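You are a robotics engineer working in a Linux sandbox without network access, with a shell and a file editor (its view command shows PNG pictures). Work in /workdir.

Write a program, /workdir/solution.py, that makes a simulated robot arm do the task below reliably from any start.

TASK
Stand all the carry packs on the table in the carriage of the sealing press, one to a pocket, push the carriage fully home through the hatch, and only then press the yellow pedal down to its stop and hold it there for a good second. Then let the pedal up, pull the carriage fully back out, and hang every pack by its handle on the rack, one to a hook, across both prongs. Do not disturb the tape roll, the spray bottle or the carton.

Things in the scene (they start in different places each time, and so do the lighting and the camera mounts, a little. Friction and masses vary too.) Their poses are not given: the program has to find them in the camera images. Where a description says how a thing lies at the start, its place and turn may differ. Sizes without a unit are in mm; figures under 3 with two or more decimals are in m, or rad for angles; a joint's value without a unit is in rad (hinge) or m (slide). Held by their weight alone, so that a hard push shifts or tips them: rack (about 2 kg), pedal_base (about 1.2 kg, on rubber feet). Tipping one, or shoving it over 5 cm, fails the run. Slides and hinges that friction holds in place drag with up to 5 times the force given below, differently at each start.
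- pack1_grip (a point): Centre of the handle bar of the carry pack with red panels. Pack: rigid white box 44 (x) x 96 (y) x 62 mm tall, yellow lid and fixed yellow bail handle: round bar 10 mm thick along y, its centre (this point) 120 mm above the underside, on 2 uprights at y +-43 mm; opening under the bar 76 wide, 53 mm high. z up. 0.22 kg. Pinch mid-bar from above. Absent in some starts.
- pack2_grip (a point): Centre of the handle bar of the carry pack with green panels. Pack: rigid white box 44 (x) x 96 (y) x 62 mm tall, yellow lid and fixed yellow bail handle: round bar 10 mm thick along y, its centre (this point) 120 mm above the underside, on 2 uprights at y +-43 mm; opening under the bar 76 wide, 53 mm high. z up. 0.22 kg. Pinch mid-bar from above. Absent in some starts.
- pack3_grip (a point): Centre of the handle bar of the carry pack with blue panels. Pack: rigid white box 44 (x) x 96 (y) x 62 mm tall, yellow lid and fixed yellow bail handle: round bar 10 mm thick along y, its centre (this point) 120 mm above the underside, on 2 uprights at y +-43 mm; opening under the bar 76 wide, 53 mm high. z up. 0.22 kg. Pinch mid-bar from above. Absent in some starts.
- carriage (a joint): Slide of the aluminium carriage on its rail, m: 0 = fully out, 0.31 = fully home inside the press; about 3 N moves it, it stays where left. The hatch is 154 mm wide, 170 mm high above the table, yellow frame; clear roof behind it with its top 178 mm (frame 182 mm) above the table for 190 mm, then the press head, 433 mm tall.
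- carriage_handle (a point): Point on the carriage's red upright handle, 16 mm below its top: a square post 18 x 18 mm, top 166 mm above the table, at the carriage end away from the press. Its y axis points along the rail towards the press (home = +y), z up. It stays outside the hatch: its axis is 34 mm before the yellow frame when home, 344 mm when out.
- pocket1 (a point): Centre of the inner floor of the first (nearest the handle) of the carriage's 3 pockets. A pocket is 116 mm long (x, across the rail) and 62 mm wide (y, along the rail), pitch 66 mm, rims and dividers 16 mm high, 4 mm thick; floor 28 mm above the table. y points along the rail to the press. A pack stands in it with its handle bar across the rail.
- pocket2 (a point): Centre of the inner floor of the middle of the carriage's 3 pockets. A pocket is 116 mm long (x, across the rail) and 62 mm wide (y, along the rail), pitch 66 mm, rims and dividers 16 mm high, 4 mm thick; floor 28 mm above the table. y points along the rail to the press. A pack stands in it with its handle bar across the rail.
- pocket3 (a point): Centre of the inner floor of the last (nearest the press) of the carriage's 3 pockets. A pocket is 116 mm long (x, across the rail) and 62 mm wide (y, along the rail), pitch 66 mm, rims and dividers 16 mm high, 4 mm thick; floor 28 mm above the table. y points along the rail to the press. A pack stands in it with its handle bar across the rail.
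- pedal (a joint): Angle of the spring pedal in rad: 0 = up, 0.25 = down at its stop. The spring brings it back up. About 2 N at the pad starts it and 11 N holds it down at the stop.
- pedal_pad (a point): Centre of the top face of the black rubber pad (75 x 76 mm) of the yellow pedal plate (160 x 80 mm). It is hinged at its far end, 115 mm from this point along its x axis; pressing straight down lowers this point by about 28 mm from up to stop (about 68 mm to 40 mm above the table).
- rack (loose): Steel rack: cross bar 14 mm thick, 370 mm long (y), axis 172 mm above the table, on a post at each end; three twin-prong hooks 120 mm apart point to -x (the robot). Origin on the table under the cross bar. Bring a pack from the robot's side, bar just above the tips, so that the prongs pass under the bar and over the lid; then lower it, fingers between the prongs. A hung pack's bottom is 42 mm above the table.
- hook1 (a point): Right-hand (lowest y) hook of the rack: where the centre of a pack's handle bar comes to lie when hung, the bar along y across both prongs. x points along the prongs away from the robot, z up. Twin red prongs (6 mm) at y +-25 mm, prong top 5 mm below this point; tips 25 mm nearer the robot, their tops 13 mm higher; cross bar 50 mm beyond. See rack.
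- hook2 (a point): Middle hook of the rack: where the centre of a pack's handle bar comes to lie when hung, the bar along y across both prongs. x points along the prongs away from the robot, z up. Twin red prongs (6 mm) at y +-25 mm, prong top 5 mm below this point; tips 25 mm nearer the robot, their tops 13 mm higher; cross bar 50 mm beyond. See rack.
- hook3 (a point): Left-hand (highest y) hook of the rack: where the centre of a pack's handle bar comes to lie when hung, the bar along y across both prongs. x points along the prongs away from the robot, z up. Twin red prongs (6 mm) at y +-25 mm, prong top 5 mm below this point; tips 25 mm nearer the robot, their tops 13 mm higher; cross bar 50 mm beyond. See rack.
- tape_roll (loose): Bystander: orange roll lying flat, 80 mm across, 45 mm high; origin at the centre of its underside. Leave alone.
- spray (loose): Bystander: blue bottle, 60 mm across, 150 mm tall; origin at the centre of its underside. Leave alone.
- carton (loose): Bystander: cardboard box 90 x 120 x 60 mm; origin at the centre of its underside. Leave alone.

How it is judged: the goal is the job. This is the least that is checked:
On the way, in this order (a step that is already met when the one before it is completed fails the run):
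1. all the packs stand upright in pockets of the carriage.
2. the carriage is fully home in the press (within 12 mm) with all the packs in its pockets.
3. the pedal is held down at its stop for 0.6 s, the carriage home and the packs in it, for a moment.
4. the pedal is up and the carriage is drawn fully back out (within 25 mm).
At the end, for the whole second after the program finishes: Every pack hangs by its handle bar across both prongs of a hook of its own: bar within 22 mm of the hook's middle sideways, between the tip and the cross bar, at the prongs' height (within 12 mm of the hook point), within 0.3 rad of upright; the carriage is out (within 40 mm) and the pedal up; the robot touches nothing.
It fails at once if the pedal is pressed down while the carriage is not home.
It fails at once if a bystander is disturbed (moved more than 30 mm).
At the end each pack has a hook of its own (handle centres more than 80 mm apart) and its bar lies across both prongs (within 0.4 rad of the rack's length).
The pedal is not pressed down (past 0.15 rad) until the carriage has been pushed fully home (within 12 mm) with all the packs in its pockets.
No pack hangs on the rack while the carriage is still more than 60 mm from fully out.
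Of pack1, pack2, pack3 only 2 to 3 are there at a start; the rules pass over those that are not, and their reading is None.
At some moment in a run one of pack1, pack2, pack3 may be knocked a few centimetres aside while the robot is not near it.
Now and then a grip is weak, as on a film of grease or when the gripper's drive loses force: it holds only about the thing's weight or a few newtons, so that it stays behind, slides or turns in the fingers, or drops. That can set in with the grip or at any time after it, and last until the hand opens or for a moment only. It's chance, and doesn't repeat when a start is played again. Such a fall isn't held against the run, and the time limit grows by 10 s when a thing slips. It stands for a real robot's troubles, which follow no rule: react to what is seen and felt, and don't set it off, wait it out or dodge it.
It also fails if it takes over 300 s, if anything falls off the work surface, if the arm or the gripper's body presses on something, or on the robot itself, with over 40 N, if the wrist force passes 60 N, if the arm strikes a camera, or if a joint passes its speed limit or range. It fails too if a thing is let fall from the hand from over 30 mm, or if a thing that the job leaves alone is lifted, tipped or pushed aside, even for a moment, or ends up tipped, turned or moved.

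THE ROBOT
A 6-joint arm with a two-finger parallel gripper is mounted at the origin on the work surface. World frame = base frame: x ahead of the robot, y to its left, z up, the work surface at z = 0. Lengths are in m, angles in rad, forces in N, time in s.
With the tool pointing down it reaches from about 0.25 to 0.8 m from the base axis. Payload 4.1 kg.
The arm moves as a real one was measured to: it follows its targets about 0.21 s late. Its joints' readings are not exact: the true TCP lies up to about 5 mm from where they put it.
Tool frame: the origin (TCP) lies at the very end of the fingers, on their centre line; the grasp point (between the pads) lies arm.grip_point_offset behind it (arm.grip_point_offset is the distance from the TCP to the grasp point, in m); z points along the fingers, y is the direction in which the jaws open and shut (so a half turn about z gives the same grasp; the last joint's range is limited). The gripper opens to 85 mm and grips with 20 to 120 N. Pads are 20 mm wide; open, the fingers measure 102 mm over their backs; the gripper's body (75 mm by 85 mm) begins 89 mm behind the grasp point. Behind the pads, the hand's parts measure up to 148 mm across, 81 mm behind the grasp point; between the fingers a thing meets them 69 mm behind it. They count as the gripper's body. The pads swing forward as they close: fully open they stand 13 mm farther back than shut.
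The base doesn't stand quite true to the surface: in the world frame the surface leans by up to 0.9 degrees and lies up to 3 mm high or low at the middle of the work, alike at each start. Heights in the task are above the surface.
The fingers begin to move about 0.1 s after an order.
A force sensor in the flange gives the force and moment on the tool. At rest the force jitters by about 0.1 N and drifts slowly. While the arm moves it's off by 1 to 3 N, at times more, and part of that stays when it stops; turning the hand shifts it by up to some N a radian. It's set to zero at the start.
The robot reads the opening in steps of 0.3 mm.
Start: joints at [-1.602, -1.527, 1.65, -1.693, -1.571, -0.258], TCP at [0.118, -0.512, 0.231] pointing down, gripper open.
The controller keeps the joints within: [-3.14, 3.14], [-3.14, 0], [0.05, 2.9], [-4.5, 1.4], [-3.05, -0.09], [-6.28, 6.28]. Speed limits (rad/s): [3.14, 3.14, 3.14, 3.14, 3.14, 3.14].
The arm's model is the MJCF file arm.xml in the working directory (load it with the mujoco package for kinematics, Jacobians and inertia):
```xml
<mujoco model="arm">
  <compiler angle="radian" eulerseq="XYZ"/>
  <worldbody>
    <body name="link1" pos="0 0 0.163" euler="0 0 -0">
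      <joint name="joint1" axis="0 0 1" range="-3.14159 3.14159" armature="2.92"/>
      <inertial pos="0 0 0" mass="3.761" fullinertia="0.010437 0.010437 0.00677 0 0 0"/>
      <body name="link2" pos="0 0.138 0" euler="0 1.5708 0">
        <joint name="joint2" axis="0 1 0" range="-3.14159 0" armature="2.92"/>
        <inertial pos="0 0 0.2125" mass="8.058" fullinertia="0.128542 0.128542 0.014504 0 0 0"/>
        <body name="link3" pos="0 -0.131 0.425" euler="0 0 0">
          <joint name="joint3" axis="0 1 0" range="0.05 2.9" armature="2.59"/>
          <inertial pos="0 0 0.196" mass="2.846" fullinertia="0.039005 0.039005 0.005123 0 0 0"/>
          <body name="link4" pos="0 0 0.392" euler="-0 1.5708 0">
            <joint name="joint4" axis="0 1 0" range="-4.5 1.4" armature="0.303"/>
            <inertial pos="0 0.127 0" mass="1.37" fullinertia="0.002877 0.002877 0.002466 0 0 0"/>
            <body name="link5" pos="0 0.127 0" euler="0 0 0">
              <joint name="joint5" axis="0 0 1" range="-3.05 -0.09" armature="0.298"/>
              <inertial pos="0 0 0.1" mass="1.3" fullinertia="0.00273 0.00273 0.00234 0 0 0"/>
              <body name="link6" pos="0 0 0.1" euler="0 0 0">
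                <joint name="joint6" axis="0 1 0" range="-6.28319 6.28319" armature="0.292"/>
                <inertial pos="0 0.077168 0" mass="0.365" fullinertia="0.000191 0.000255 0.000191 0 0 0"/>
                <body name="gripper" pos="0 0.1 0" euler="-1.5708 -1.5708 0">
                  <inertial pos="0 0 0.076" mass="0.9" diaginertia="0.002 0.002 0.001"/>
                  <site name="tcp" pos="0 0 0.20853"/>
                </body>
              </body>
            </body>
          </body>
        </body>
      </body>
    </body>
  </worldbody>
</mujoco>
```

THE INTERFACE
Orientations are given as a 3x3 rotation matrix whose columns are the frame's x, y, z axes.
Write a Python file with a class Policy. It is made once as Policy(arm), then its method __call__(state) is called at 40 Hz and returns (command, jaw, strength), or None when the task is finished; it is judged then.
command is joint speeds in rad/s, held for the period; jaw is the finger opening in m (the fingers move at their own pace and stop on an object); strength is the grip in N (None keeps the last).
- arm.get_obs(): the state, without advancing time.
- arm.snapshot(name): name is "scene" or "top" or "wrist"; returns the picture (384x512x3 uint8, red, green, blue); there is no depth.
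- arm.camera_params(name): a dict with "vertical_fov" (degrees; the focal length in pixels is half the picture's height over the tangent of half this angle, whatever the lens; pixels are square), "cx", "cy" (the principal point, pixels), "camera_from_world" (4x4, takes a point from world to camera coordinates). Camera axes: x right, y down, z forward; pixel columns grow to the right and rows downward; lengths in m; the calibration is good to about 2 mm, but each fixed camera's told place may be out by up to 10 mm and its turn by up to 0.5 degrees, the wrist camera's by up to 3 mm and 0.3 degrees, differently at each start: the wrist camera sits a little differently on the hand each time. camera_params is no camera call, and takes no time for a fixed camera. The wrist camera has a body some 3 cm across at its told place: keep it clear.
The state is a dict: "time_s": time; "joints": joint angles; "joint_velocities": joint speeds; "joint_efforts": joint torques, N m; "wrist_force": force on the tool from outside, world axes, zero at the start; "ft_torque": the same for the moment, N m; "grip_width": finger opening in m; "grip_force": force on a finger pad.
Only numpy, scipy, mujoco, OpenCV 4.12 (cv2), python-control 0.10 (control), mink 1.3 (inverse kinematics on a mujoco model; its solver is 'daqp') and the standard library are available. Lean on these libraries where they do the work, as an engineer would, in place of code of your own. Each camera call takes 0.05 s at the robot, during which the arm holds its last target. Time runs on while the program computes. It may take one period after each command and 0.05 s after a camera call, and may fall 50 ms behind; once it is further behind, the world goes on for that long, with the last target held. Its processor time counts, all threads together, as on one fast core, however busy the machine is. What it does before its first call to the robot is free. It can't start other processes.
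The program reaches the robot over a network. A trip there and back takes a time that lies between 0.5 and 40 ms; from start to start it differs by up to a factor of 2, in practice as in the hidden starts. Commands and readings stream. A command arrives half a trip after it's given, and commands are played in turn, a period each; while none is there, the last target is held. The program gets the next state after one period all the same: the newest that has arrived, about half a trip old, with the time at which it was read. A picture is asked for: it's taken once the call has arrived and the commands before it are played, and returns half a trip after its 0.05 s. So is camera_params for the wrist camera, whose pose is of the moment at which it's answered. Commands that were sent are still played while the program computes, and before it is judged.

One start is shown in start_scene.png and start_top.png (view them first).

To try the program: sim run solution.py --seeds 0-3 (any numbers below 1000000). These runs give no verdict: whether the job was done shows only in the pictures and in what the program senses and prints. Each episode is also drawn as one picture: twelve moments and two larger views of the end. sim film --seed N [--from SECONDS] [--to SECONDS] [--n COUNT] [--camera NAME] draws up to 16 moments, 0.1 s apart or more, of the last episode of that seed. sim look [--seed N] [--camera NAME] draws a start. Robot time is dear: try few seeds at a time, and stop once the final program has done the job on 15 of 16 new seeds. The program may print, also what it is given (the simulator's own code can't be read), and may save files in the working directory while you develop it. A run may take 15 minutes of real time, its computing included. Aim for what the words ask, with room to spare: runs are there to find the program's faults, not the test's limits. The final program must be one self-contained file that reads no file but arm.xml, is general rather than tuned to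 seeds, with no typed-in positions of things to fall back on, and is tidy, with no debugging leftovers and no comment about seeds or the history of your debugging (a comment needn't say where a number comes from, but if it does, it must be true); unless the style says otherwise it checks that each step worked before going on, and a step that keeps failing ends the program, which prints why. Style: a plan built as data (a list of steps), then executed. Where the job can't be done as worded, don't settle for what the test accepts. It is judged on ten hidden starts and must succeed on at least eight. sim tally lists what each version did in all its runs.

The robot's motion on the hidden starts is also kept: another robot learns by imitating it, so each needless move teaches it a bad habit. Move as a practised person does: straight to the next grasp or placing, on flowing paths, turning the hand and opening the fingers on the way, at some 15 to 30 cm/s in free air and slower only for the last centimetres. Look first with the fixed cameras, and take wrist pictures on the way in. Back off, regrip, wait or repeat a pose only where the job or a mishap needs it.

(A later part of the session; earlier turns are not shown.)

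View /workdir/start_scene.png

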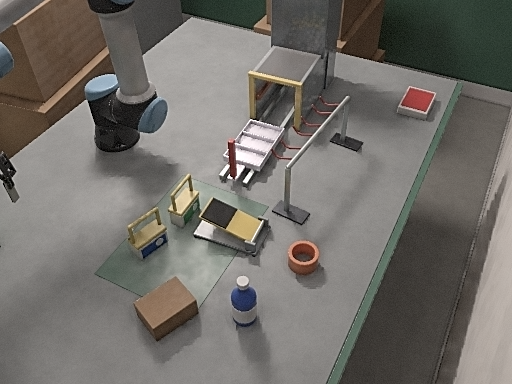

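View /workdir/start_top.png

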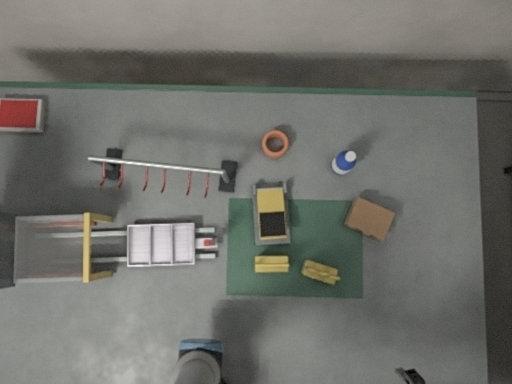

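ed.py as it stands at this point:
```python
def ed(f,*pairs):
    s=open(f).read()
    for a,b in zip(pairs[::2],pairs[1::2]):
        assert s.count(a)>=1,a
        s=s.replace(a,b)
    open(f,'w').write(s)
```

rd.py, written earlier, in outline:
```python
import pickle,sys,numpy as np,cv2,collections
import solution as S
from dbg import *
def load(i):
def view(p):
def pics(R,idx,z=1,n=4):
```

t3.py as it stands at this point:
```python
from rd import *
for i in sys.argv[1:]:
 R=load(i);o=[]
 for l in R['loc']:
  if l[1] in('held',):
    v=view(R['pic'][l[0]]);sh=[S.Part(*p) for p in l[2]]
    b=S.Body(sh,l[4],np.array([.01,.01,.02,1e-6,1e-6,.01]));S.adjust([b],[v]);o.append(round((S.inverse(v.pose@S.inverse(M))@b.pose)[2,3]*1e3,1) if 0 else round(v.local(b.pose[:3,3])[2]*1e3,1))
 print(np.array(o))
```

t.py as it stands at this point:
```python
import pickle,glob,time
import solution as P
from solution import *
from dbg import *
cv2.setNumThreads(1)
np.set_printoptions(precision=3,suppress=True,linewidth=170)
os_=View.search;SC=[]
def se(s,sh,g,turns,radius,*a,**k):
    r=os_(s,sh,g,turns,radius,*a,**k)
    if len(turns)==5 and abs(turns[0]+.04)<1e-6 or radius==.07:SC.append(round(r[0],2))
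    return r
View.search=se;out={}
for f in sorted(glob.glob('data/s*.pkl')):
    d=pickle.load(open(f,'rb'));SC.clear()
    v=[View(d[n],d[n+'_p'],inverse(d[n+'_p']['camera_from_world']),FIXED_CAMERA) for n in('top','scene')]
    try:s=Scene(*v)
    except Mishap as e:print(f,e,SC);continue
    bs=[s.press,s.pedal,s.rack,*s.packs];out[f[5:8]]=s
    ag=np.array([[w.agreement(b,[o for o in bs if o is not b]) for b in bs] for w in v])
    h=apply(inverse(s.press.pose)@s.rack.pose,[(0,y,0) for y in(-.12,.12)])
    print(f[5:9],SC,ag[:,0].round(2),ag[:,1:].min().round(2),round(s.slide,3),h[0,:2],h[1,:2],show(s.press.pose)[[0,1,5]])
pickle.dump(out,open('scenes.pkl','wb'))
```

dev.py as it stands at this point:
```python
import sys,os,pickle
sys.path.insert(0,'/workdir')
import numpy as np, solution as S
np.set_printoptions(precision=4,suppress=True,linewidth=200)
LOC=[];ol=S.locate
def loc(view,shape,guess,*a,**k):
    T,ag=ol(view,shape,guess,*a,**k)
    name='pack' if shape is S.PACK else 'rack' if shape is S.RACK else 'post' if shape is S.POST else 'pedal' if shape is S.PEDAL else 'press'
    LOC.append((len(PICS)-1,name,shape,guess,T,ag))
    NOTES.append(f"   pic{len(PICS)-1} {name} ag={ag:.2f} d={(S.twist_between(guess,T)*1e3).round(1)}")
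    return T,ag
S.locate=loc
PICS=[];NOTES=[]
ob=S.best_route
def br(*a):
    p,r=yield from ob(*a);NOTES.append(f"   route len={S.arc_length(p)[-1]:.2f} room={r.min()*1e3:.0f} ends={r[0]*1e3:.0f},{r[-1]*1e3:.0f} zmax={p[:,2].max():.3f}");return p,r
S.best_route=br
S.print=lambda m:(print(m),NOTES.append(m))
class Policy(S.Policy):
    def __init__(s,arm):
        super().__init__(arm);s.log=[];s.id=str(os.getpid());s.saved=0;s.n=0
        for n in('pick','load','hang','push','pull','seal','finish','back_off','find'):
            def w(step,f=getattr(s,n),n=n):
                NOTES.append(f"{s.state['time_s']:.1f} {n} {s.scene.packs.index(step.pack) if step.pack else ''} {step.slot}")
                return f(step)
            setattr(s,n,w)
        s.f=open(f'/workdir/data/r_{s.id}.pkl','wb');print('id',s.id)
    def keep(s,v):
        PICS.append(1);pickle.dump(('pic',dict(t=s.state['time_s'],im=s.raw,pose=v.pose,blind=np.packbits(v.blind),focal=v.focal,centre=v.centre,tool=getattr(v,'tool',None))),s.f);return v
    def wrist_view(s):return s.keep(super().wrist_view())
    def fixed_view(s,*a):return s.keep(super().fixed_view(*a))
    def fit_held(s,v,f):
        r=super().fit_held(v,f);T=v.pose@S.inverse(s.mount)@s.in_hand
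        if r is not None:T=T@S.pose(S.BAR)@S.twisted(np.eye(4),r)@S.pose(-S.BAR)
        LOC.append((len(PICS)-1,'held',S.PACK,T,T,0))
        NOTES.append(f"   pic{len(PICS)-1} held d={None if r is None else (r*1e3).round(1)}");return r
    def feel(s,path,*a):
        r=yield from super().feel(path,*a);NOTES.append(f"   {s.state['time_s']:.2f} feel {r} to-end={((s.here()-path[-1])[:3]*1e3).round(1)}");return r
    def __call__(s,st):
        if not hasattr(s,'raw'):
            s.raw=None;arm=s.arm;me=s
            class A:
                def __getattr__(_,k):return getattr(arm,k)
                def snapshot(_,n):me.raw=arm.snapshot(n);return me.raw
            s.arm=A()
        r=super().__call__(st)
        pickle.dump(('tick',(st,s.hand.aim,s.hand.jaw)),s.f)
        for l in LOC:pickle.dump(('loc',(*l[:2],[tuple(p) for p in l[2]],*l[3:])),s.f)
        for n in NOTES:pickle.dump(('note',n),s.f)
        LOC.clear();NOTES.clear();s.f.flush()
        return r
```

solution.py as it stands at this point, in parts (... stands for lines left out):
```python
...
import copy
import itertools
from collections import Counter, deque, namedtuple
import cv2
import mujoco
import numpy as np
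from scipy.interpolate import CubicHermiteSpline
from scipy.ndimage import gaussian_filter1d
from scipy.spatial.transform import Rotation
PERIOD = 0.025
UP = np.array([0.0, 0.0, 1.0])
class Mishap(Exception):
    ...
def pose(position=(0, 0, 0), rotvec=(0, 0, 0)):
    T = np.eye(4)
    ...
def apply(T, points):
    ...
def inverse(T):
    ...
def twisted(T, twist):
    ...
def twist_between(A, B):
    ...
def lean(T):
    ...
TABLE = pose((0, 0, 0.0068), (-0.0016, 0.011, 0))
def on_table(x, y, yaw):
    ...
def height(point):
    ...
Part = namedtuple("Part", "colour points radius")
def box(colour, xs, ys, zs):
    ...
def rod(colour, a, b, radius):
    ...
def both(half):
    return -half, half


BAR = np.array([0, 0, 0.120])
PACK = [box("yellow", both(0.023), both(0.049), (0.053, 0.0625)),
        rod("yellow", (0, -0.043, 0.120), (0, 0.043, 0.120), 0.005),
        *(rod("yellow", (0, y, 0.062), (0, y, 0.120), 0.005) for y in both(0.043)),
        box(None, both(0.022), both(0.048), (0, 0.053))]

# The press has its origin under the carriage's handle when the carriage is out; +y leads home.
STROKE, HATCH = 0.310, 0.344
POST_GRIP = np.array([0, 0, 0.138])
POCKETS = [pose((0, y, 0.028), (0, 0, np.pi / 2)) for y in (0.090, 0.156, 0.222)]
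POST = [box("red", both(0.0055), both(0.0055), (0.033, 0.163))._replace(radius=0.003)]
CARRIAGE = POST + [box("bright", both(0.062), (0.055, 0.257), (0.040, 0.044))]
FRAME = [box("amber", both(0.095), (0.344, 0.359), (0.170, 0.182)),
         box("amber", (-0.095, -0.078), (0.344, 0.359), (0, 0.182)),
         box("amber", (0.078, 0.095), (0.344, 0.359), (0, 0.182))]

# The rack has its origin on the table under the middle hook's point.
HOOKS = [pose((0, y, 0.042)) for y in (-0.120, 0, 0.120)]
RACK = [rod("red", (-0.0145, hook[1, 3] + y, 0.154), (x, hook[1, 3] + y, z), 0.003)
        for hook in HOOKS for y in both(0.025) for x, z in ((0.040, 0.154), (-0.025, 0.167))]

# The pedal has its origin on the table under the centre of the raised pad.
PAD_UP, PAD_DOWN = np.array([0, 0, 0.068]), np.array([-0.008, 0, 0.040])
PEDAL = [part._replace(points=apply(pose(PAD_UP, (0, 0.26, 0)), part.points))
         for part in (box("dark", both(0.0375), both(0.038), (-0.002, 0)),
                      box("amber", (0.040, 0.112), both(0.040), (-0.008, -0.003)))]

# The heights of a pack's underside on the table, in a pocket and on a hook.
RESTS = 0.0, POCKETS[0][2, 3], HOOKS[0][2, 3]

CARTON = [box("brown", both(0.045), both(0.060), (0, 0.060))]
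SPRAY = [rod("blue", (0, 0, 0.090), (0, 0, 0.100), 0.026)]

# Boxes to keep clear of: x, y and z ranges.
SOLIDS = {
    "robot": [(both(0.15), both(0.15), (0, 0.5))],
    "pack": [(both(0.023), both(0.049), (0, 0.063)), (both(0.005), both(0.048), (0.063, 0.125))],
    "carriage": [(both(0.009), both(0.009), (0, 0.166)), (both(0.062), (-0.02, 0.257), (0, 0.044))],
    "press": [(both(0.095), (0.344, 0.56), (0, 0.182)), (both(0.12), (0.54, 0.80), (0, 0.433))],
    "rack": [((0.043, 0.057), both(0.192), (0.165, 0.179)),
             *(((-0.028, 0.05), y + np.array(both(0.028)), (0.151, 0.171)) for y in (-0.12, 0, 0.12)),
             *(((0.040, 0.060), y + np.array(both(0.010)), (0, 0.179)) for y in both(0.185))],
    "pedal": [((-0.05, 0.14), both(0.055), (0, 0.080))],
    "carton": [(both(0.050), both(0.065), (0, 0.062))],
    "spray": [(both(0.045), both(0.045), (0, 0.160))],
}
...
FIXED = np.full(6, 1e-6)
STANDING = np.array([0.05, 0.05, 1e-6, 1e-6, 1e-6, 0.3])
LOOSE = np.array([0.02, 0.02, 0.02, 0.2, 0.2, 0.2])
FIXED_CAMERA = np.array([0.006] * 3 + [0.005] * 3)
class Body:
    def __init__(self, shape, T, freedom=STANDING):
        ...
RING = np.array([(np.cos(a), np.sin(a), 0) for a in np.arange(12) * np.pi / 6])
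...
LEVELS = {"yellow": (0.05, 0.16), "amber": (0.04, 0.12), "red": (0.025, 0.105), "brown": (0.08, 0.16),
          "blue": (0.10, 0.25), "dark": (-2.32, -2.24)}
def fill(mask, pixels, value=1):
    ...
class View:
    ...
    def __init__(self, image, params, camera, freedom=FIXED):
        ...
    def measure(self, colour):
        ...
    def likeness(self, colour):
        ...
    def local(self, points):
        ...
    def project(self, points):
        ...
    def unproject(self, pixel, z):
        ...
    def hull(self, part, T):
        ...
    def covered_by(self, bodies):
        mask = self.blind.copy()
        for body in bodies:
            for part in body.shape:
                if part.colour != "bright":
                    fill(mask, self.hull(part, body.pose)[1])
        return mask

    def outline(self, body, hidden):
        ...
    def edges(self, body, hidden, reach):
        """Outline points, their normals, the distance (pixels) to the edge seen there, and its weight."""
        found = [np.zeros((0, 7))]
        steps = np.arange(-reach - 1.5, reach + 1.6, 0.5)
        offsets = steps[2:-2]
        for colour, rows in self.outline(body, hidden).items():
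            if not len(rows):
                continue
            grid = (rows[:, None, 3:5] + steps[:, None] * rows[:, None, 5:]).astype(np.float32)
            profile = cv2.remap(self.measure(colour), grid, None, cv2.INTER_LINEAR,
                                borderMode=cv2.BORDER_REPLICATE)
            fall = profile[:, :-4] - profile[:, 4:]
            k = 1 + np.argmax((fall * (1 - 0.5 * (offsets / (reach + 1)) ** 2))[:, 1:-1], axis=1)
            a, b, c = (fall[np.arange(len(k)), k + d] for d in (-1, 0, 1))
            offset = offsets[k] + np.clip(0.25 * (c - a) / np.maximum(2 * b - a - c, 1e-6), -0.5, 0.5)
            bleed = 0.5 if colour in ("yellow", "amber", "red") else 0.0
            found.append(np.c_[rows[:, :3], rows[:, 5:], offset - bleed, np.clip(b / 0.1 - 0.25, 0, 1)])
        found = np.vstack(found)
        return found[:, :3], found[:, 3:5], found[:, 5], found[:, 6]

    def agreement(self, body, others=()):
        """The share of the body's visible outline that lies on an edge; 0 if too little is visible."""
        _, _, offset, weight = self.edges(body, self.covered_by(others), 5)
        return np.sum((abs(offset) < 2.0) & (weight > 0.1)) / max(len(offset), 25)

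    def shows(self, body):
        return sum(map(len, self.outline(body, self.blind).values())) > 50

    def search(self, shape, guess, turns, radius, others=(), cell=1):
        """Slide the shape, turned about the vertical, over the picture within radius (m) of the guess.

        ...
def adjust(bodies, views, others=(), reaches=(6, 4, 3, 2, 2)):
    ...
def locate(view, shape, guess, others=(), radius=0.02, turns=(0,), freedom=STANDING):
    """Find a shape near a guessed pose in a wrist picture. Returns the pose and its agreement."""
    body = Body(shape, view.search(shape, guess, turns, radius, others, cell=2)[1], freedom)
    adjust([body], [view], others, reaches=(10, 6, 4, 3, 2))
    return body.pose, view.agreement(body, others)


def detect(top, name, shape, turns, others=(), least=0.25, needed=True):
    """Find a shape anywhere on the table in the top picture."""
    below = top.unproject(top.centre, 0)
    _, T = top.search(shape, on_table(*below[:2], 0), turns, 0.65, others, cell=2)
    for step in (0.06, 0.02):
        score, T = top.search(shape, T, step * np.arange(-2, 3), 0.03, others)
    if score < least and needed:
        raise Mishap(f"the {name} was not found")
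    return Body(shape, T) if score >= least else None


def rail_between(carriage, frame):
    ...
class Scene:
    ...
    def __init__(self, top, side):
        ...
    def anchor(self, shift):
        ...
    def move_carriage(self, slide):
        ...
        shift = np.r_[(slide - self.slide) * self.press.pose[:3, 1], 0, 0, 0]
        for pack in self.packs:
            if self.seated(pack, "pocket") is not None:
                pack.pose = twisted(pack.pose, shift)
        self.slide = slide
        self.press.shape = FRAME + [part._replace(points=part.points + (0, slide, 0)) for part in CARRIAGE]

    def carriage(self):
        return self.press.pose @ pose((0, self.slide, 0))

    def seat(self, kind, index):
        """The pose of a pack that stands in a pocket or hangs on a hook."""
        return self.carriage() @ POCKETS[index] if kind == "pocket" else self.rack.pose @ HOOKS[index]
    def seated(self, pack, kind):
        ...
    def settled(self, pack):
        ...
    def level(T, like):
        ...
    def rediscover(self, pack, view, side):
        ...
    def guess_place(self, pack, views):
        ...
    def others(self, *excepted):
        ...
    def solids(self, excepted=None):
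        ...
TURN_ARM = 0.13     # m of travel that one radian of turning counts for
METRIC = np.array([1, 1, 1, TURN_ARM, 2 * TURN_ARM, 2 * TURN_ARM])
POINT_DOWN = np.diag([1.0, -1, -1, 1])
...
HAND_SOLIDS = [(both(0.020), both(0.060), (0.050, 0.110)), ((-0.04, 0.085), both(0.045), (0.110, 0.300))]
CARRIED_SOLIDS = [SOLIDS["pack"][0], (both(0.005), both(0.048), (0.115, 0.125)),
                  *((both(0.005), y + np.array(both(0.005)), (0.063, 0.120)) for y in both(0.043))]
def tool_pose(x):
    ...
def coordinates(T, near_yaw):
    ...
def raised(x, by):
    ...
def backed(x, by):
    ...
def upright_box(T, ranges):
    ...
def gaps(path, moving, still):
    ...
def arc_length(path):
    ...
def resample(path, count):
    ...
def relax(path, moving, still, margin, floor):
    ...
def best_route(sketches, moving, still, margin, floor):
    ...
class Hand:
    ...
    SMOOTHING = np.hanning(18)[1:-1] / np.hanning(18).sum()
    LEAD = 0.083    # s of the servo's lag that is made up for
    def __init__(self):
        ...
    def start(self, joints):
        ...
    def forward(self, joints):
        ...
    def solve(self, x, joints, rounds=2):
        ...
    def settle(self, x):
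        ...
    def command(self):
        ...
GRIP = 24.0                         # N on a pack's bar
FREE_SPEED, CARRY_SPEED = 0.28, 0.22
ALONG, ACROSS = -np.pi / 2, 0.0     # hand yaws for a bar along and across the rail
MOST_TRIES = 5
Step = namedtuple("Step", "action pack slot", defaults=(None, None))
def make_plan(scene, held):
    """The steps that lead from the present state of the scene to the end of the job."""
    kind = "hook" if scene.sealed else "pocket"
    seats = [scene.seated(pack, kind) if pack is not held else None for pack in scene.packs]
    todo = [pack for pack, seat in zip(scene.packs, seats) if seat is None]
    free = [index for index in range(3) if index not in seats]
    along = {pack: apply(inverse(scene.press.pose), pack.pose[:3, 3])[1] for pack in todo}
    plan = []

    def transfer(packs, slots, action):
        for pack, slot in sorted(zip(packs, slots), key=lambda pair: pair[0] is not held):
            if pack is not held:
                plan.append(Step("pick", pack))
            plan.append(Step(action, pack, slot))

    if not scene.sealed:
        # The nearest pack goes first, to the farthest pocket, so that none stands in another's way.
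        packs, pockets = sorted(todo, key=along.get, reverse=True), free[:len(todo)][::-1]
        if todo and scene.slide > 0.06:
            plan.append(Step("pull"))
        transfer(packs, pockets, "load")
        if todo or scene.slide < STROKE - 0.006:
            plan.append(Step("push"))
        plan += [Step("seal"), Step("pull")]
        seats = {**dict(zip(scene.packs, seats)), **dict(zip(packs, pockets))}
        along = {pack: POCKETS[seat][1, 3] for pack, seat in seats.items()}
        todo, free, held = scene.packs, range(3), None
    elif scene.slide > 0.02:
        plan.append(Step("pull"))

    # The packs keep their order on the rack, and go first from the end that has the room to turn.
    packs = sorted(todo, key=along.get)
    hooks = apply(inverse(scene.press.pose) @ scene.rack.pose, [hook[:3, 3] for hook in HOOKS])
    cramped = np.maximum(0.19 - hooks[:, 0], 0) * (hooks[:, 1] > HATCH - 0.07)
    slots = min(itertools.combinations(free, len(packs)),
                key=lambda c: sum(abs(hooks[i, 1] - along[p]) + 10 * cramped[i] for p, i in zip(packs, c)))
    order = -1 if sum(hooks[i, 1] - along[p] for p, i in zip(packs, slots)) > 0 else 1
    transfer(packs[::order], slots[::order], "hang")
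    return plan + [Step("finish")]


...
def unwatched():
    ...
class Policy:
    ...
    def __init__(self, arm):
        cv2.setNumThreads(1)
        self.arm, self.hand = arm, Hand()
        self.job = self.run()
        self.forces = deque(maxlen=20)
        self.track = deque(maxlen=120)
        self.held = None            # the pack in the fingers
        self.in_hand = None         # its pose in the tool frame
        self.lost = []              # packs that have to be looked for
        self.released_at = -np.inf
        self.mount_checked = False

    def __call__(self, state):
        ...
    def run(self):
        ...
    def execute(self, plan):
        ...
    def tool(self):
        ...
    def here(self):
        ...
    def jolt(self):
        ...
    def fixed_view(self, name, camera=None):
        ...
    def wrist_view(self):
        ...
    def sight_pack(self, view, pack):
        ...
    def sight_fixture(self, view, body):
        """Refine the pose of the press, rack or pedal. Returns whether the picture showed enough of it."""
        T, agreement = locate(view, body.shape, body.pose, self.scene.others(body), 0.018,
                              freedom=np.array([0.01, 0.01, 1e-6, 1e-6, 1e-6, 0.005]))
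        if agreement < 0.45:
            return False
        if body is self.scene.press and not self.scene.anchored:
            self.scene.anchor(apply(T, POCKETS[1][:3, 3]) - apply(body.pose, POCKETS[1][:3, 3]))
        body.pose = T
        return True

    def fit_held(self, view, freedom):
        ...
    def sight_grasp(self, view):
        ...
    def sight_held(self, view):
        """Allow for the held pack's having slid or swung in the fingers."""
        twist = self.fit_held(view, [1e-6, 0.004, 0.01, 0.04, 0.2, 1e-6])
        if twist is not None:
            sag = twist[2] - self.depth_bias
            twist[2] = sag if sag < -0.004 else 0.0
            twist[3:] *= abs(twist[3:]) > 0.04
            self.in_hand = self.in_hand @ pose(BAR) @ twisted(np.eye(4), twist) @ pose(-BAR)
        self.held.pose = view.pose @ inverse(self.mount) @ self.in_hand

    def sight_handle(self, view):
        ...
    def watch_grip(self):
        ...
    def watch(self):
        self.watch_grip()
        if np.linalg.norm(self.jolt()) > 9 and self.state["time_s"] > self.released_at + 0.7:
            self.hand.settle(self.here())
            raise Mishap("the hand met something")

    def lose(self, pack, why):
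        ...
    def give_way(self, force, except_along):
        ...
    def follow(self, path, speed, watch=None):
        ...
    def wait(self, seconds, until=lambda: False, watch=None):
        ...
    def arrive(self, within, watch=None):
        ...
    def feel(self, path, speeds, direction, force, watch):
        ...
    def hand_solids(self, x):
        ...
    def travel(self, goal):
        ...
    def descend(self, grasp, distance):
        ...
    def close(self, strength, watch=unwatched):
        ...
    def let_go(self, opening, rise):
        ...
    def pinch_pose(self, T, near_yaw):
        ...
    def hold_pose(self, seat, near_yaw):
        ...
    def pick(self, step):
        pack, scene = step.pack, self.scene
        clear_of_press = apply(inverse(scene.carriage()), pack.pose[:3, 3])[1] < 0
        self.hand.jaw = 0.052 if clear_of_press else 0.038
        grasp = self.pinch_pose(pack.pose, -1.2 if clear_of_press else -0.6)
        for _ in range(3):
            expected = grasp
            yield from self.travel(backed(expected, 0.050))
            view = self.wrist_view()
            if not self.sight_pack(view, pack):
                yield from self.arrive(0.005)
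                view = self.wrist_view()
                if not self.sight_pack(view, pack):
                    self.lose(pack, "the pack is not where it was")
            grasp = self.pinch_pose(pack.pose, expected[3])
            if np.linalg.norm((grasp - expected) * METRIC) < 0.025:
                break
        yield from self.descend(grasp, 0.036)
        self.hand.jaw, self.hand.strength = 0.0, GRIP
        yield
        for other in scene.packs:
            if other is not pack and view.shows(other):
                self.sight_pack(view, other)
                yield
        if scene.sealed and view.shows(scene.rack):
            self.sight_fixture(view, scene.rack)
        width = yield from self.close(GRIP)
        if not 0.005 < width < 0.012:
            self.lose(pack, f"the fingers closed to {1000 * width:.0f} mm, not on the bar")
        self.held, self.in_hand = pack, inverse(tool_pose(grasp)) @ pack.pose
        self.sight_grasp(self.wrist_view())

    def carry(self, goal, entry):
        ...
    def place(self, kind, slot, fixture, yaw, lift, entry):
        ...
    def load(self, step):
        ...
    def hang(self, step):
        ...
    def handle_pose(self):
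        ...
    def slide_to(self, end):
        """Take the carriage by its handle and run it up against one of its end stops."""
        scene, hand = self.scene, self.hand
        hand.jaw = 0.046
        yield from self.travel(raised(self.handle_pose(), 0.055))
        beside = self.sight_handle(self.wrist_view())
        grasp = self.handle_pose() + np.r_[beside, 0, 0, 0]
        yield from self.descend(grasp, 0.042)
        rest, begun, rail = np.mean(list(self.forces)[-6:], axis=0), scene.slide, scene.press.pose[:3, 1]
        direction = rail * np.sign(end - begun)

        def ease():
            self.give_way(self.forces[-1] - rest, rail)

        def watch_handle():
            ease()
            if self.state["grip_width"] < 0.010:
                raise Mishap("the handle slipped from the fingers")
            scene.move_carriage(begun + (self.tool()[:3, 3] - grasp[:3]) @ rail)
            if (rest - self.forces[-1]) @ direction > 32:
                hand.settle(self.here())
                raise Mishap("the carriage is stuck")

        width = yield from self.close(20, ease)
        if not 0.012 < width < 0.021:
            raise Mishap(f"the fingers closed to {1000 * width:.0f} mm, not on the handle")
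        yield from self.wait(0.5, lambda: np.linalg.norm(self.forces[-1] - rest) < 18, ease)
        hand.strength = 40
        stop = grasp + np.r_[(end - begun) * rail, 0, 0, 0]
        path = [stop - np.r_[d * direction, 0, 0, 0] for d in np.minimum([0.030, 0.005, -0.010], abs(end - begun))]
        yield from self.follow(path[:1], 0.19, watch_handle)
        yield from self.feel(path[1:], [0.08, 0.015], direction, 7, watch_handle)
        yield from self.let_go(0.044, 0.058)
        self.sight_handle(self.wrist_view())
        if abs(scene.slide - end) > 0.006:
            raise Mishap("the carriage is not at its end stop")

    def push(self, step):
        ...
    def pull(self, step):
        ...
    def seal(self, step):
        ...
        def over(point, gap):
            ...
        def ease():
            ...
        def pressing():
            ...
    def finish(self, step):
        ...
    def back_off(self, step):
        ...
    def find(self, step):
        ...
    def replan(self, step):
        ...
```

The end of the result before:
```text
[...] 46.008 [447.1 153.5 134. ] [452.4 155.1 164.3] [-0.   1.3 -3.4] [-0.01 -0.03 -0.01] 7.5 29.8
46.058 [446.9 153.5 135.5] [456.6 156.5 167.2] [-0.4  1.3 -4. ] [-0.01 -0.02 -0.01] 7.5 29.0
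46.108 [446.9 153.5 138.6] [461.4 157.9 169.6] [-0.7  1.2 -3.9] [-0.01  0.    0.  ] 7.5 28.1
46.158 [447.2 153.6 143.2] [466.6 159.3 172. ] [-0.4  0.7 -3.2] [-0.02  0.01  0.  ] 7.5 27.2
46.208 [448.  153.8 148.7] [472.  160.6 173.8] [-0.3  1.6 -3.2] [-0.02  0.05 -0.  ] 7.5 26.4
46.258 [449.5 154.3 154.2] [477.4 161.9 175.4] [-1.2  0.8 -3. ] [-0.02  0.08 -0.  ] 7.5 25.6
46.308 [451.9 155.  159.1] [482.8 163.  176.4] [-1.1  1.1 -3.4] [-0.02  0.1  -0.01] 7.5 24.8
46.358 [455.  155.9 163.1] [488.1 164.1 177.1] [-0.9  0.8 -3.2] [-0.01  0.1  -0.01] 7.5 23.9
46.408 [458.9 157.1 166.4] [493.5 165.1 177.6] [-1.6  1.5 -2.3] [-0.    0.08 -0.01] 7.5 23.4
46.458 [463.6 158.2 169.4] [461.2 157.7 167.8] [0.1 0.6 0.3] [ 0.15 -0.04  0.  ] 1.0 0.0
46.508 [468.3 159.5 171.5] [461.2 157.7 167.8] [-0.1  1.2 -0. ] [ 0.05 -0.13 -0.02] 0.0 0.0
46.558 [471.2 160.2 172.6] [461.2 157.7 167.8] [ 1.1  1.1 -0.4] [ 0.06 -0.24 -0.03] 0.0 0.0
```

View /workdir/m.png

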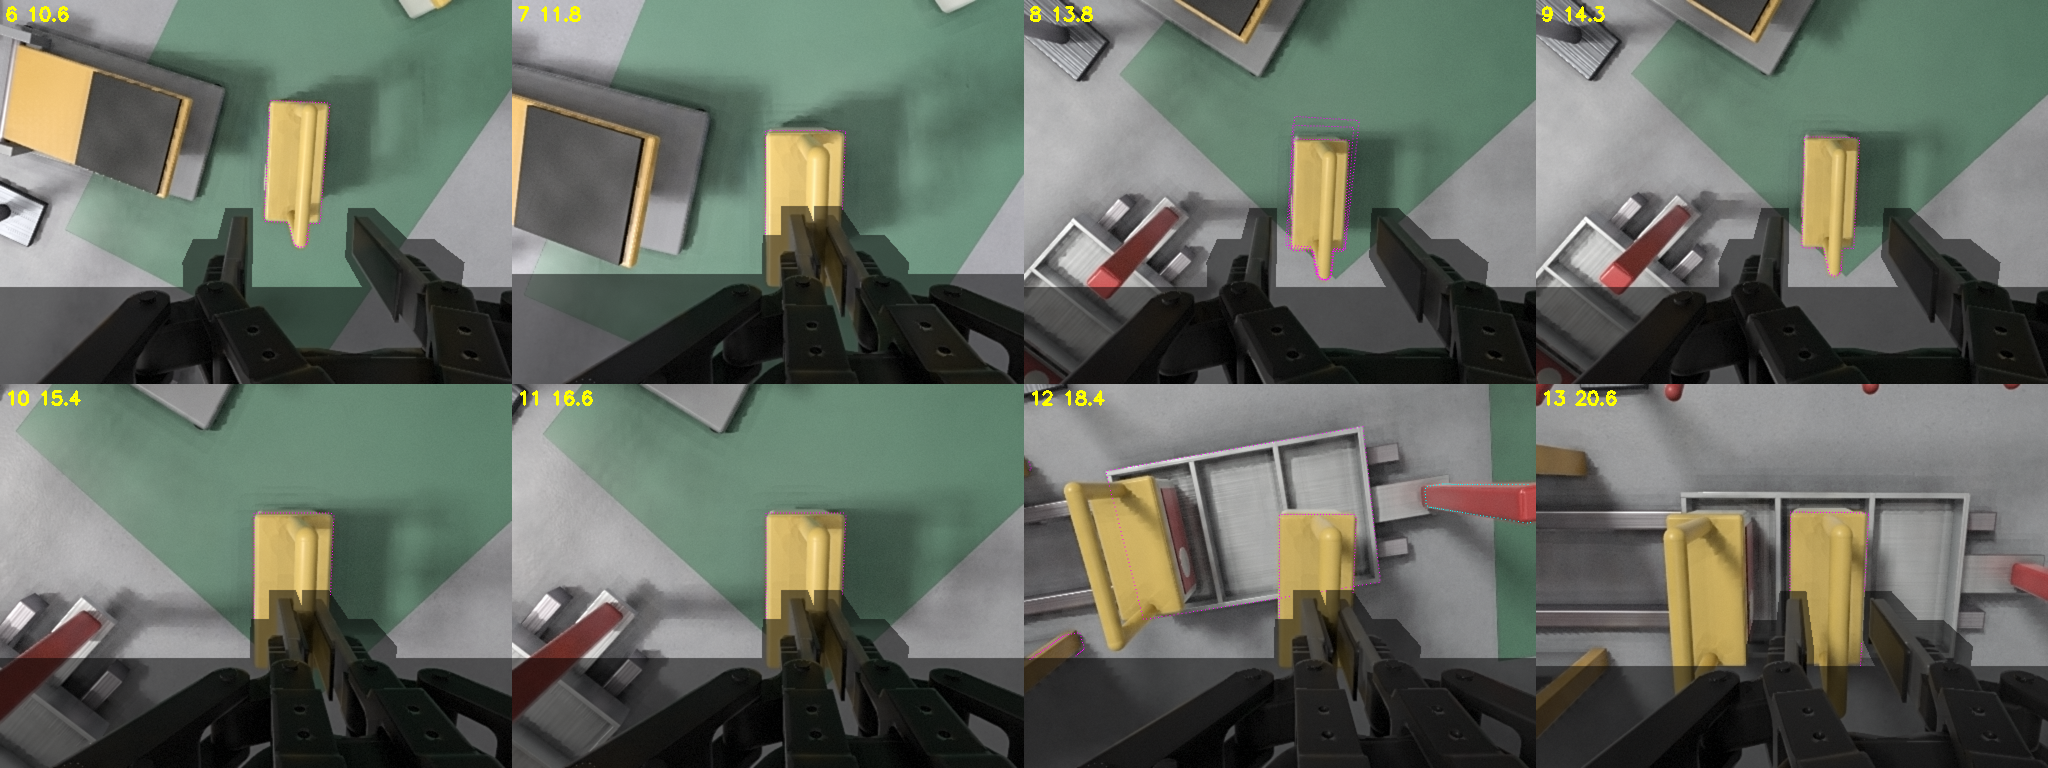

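```bash
cd /workdir; python rd.py 21642 | grep -E "press|post|feel"; python rd.py 21642 p [4,5,12,16,17,18]
```

View /workdir/m.png

```text
   pic4 press ag=0.69 d=[-0.1 11.2 -0.1  0.   0.  -9.6]
   7.95 feel True to-end=[ 0.  -0.1  7. ]
   pic12 press ag=0.84 d=[ 0.9 -8.6 -0.   0.   0.  -3.1]
   20.06 feel True to-end=[-0.1  0.1  7.3]
   pic16 press ag=0.91 d=[ 0.5 -0.2 -0.  -0.   0.   2.2]
   29.38 feel True to-end=[-0.1  0.   7.4]
   pic18 post ag=0.90 d=[-1.3  0.5  0.  -0.   0.  -0. ]
   34.65 feel True to-end=[-0.7 -8.9 -0.2]
   pic19 post ag=0.96 d=[-2.3 -0.3  0.  -0.   0.  -0. ]
   pic21 post ag=0.98 d=[-1.5 -0.5  0.  -0.   0.   0. ]
   46.76 feel True to-end=[0.1 9.4 1.5]
   pic22 post ag=0.97 d=[-1.5  0.9  0.  -0.  -0.  -0. ]
```

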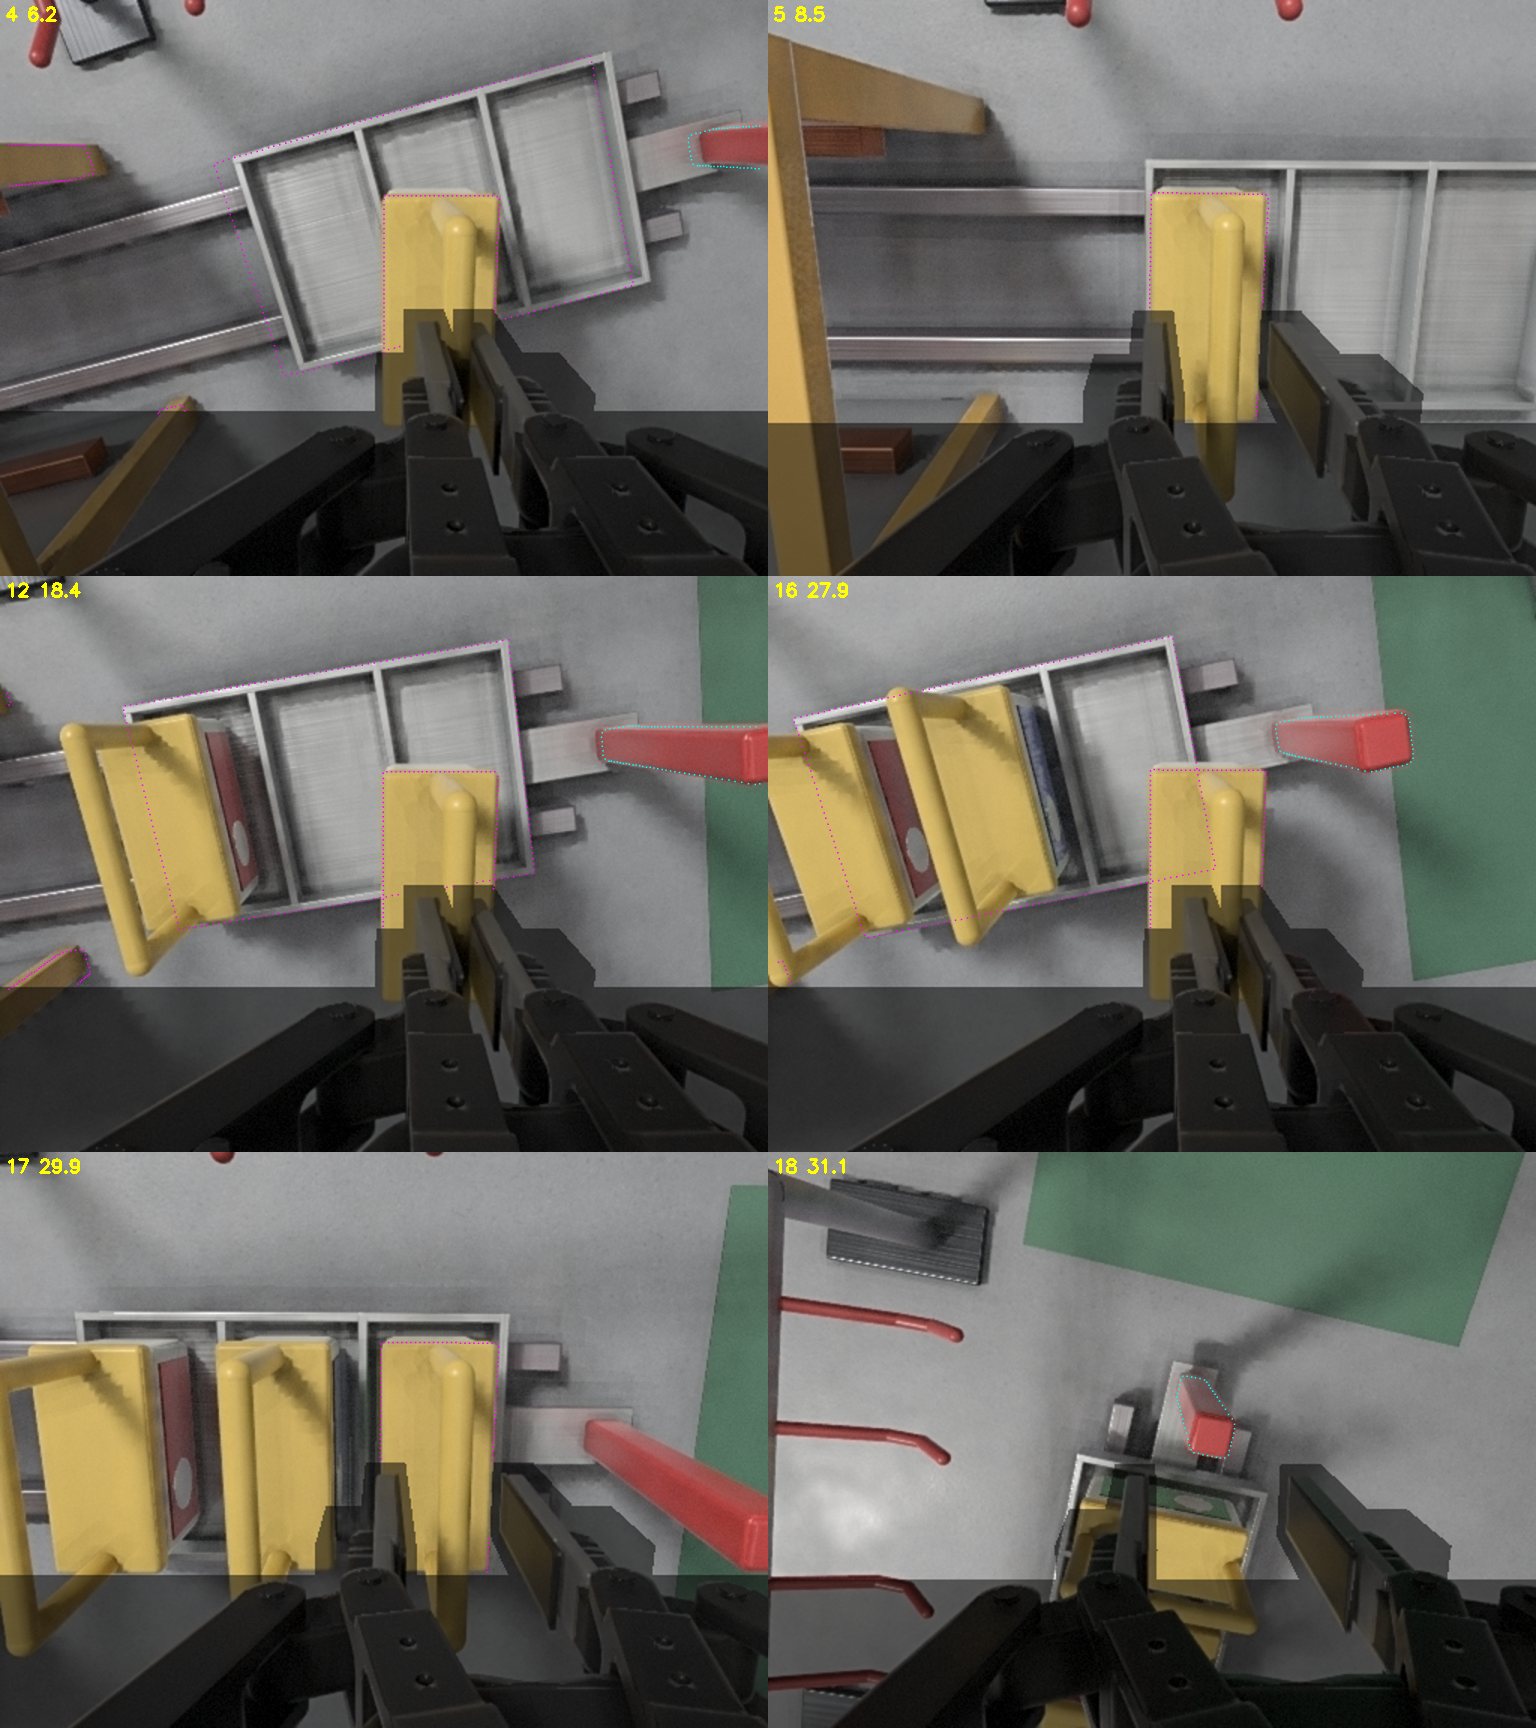

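```bash
cd /workdir; python - <<'E'
from ed import ed
ed('part1.py','''CARRIAGE = POST + [box("bright", both(0.062), (0.055, 0.257), (0.040, 0.044))]''','''RIMS = [*(box("bright", x + np.array(both(0.002)), (0.055, 0.257), (0.043, 0.044)) for x in both(0.060)),
        *(box("bright", both(0.062), y + np.array(both(0.002)), (0.043, 0.044)) for y in (0.057, 0.123, 0.189, 0.255))]
CARRIAGE = POST + RIMS''',
'''            bleed = 0.5 if colour in ("yellow", "amber", "red") else 0.0
''','','offset - bleed','offset',
'''                if part.colour != "bright":
                    fill(mask, self.hull(part, body.pose)[1])''','''                fill(mask, self.hull(part, body.pose)[1])''',
'''    def shows(self''','''    def align(self, body, radius, others=()):
        """The body's pose, shifted on the table by up to radius (m) to where its outline meets most edges."""
        steps = np.arange(-radius, radius + 1e-6, 0.0015)
        shifts = np.array(list(itertools.product(steps, steps))) @ TABLE[:3, :2].T
        score = np.zeros(len(shifts))
        for colour, rows in self.outline(body, self.covered_by(others)).items():
            if len(rows):
                at = self.project(rows[::2, :3] + shifts[:, None])
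                inner, outer = (cv2.remap(self.measure(colour), (at + d * rows[::2, 5:]).astype(np.float32), None,
                                          cv2.INTER_LINEAR, borderMode=cv2.BORDER_REPLICATE) for d in both(1.5))
                score += np.clip(inner - outer, -0.05, 0.12).sum(axis=1)
        return pose(shifts[np.argmax(score)]) @ body.pose

    def shows(self''',
'''*(((-0.028, 0.05), y + np.array(both(0.028)), (0.151, 0.171)) for y in (-0.12, 0, 0.12)),''','''*(((-0.028, 0.05), y + np.array(both(0.003)), (0.151, 0.170)) for y in PRONGS),''',
'''RACK = [rod("red", (-0.0145, hook[1, 3] + y, 0.154), (x, hook[1, 3] + y, z), 0.003)
        for hook in HOOKS for y in both(0.025) for x, z''','''PRONGS = [hook[1, 3] + y for hook in HOOKS for y in both(0.025)]
RACK = [rod("red", (-0.0145, y, 0.154), (x, y, z), 0.003)
        for y in PRONGS for x, z''',
'''def detect(top''','''def refine(view, shape, guess, others=(), radius=0.018):
    """Like locate, for a fixture whose turn is known well and whose place is known roughly."""
    body = Body(shape, guess, np.array([0.02, 0.02, 1e-6, 1e-6, 1e-6, 0.005]))
    body.pose = view.align(body, radius, others)
    adjust([body], [view], others, reaches=(4, 3, 2, 2))
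    return body.pose, view.agreement(body, others)


def detect(top''','''    def carriage(self):''','''    def stop_carriage(self, end):
        """Note that the carriage, where it is now, is at an end stop."""
        self.press.pose = self.carriage() @ pose((0, -end, 0))
        self.slide = end
        self.move_carriage(end)

    def carriage(self):''')
ed('part3.py','''locate(view, body.shape, body.pose, self.scene.others(body), 0.018,
                              freedom=np.array([0.01, 0.01, 1e-6, 1e-6, 1e-6, 0.005]))''','refine(view, body.shape, body.pose, self.scene.others(body))',
'if sag < -0.004 else','if sag < -0.007 else',
'''        if np.linalg.norm(self.jolt()) > 9 and self.state["time_s"] > self.released_at + 0.7:''','''        if np.linalg.norm(self.jolt()) > (9 if self.state["time_s"] > self.touched_at + 0.8 else 35):''','released_at','touched_at',
'''        self.sight_grasp(self.wrist_view())
''','''        self.sight_grasp(self.wrist_view())
        self.touched_at = self.state["time_s"]
''',
'''        yield from self.feel(path[1:], [0.08''','''        stopped = yield from self.feel(path[1:], [0.08''',
'''        if abs(scene.slide - end) > 0.006:
            raise Mishap("the carriage is not at its end stop")
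''','''        if abs(scene.slide - end) > (0.010 if stopped else 0.003):
            raise Mishap("the carriage is not at its end stop")
        scene.stop_carriage(end)
''')
ed('part2.py','scene.slide < STROKE - 0.006','scene.slide != STROKE','elif scene.slide > 0.02:','elif scene.slide != 0:')
s=open('dev.py').read()
s=s.replace("LOC=[];ol=S.locate\ndef loc(view,shape,guess,*a,**k):","LOC=[]\ndef loc(ol,view,shape,guess,*a,**k):").replace("S.locate=loc","import functools\nS.locate=functools.partial(loc,S.locate);S.refine=functools.partial(loc,S.refine)")
open('dev.py','w').write(s)
E
cat part1.py part2.py part3.py > solution.py
cat > t3.py <<'E'
from rd import *
import time
for i in sys.argv[1:]:
 R=load(i)
 for l in R['loc']:
  if l[1] in('press','pedal'):
    v=view(R['pic'][l[0]]);sh=[S.Part(*p) for p in l[2]]
    if l[1]=='press':
        sl=sh[3].points[:,1].mean();sh=S.FRAME+[p._replace(points=p.points+(0,sl,0)) for p in S.CARRIAGE]
    oth=[S.Body(S.PACK,m[4]) for m in R['loc'] if m[0]==l[0] and m[1]=='held']
    o=[]
    for d in((0,0,0),(.01,-.01,0),(-.01,.01,0)):
        t=time.time();T,ag=S.refine(v,sh,S.pose(d)@l[4],oth);o+=[round(ag,2),(S.twist_between(l[4],T)*1e3).round(1)[[0,1,5]]]
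    print(i,l[0],l[1],*o,round(time.time()-t,3))
E
python t3.py 21636 21637 21640 21642; python t.py | cut -c1-84 | paste - - | head -8
```

```text
21636 4 press 0.82 [-0.8 -0.1 -6.7] 0.82 [-0.9 -0.1 -7.3] 0.82 [-0.9 -0.1 -7.3] 0.024
21636 8 press 0.71 [-0.   0.1  0.2] 0.71 [-0.1  0.1 -0.1] 0.71 [-0.   0.1  0.1] 0.02
21636 12 press 0.66 [ 0.1 -0.2  1.6] 0.66 [ 0.1 -0.2  1.6] 0.66 [ 0.  -0.2  1.6] 0.023
21636 16 pedal 1.0 [ 0.   0.  -4.8] 1.0 [ 0.   0.  -4.8] 1.0 [ 0.   0.  -4.8] 0.007
21637 4 press 0.87 [-0.5 -0.3 -5.1] 0.84 [-0.7 -0.3 -6.8] 0.84 [-0.7 -0.3 -6.4] 0.023
21637 8 press 0.77 [-0.2 -0.2 -0.3] 0.77 [-0.2 -0.2 -0.3] 0.77 [-0.2 -0.2 -0.3] 0.022
21637 12 press 0.66 [-0.3 -0.6 -1. ] 0.66 [-0.3 -0.7 -1. ] 0.66 [-0.3 -0.6 -1. ] 0.022
21637 16 pedal 1.0 [ 0.   0.1 -7. ] 1.0 [ 0.   0.1 -7. ] 1.0 [ 0.   0.1 -7. ] 0.007
21640 4 press 0.83 [-0.7  0.1 -5.2] 0.83 [-0.7  0.1 -4.9] 0.83 [-0.7  0.1 -5.2] 0.019
21640 8 press 0.7 [-0.2 -0.1 -1.1] 0.71 [-0.2 -0.1 -1.1] 0.7 [-0.2 -0.1 -1.1] 0.021
21640 12 press 0.66 [-0.1 -1.  -0. ] 0.66 [-0.1 -1.  -0.1] 0.67 [-0.1 -1.  -0. ] 0.022
21640 16 pedal 0.99 [-0.  -0.  -4.9] 0.99 [-0.   0.  -5.1] 0.99 [-0.  -0.  -4.7] 0.007
21642 4 press 0.84 [ -1. -10.  -6.] 0.84 [ -1. -10.  -6.] 0.84 [ -1. -10.  -6.] 0.025
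21642 12 press 0.74 [-0.   0.2  0.6] 0.74 [-0.   0.2  0.5] 0.74 [-0.   0.2  0.6] 0.022
21642 16 press 0.65 [ 0.  -0.1 -0. ] 0.65 [ 0.  -0.1 -0.1] 0.65 [ 0.  -0.1 -0. ] 0.021
21642 20 pedal 0.99 [-0.   0.  -3.8] 0.99 [-0.   0.  -3.8] 0.99 [-0.   0.  -3.8] 0.007
s0_1 [0.76, 0.66, 0.91, 0.6, 0.72, 0.88, 0.81, 0.85, 0.75] [0.81 0.81] 0.73 0.01 [ 0	s10_ [0.75, 0.57, 0.88, 0.59, 0.73, 0.87, 0.82, 0.79, 0.81] [0.76 0.77] 0.57 0.019 [
s11_ [0.76, 0.7, 0.9, 0.6, 0.75, 0.85, 0.76, 0.81, 0.73] [0.87 0.75] 0.7 0.013 [0.22	s12_ [0.82, 0.66, 0.88, 0.65, 0.75, 0.87, 0.73, 0.8, 0.84] [0.69 0.86] 0.72 0.004 [0
s13_ [0.77, 0.56, 0.9, 0.58, 0.55, 0.88, 0.86, 0.86, 0.68] [0.64 0.81] 0.62 0.001 [0	s14_ [0.78, 0.65, 0.87, 0.6, 0.69, 0.82, 0.76, 0.81, 0.88] [0.68 0.76] 0.63 0.007 [0
s15_ [0.8, 0.65, 0.88, 0.63, 0.76, 0.83, 0.76, 0.76, 0.84] [0.64 0.79] 0.68 0.023 [0	s16_ [0.69, 0.69, 0.84, 0.58, 0.75, 0.87, 0.84, 0.32, 0.82] [0.67 0.75] 0.79 0.02 [ 
s17_ [0.78, 0.7, 0.9, 0.61, 0.75, 0.87, 0.88, 0.85, 0.76] [0.86 0.84] 0.72 0.023 [0.	s18_ [0.78, 0.69, 0.84, 0.59, 0.75, 0.86, 0.81, 0.81, 0.79] [0.81 0.86] 0.62 0.013 [
s19_ [0.77, 0.66, 0.87, 0.61, 0.7, 0.88, 0.81, 0.84, 0.76] [0.76 0.74] 0.65 0.036 [0	s1_1 [0.77, 0.63, 0.91, 0.64, 0.76, 0.84, 0.76, 0.8, 0.77] [0.72 0.73] 0.5 0.03 [0.2
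s20_ [0.82, 0.54, 0.91, 0.54, 0.71, 0.84, 0.84, 0.85, 0.71] [0.74 0.68] 0.67 0.021 [	s21_ [0.77, 0.68, 0.85, 0.55, 0.75, 0.86, 0.86, 0.31, 0.82] [0.81 0.8 ] 0.62 0.011 [
s22_ [0.79, 0.7, 0.88, 0.6, 0.76, 0.87, 0.85, 0.84, 0.82] [0.69 0.81] 0.71 0.024 [0.	s23_ [0.71, 0.67, 0.92, 0.6, 0.7, 0.89, 0.82, 0.81, 0.74] [0.66 0.73] 0.74 0.022 [0.
```

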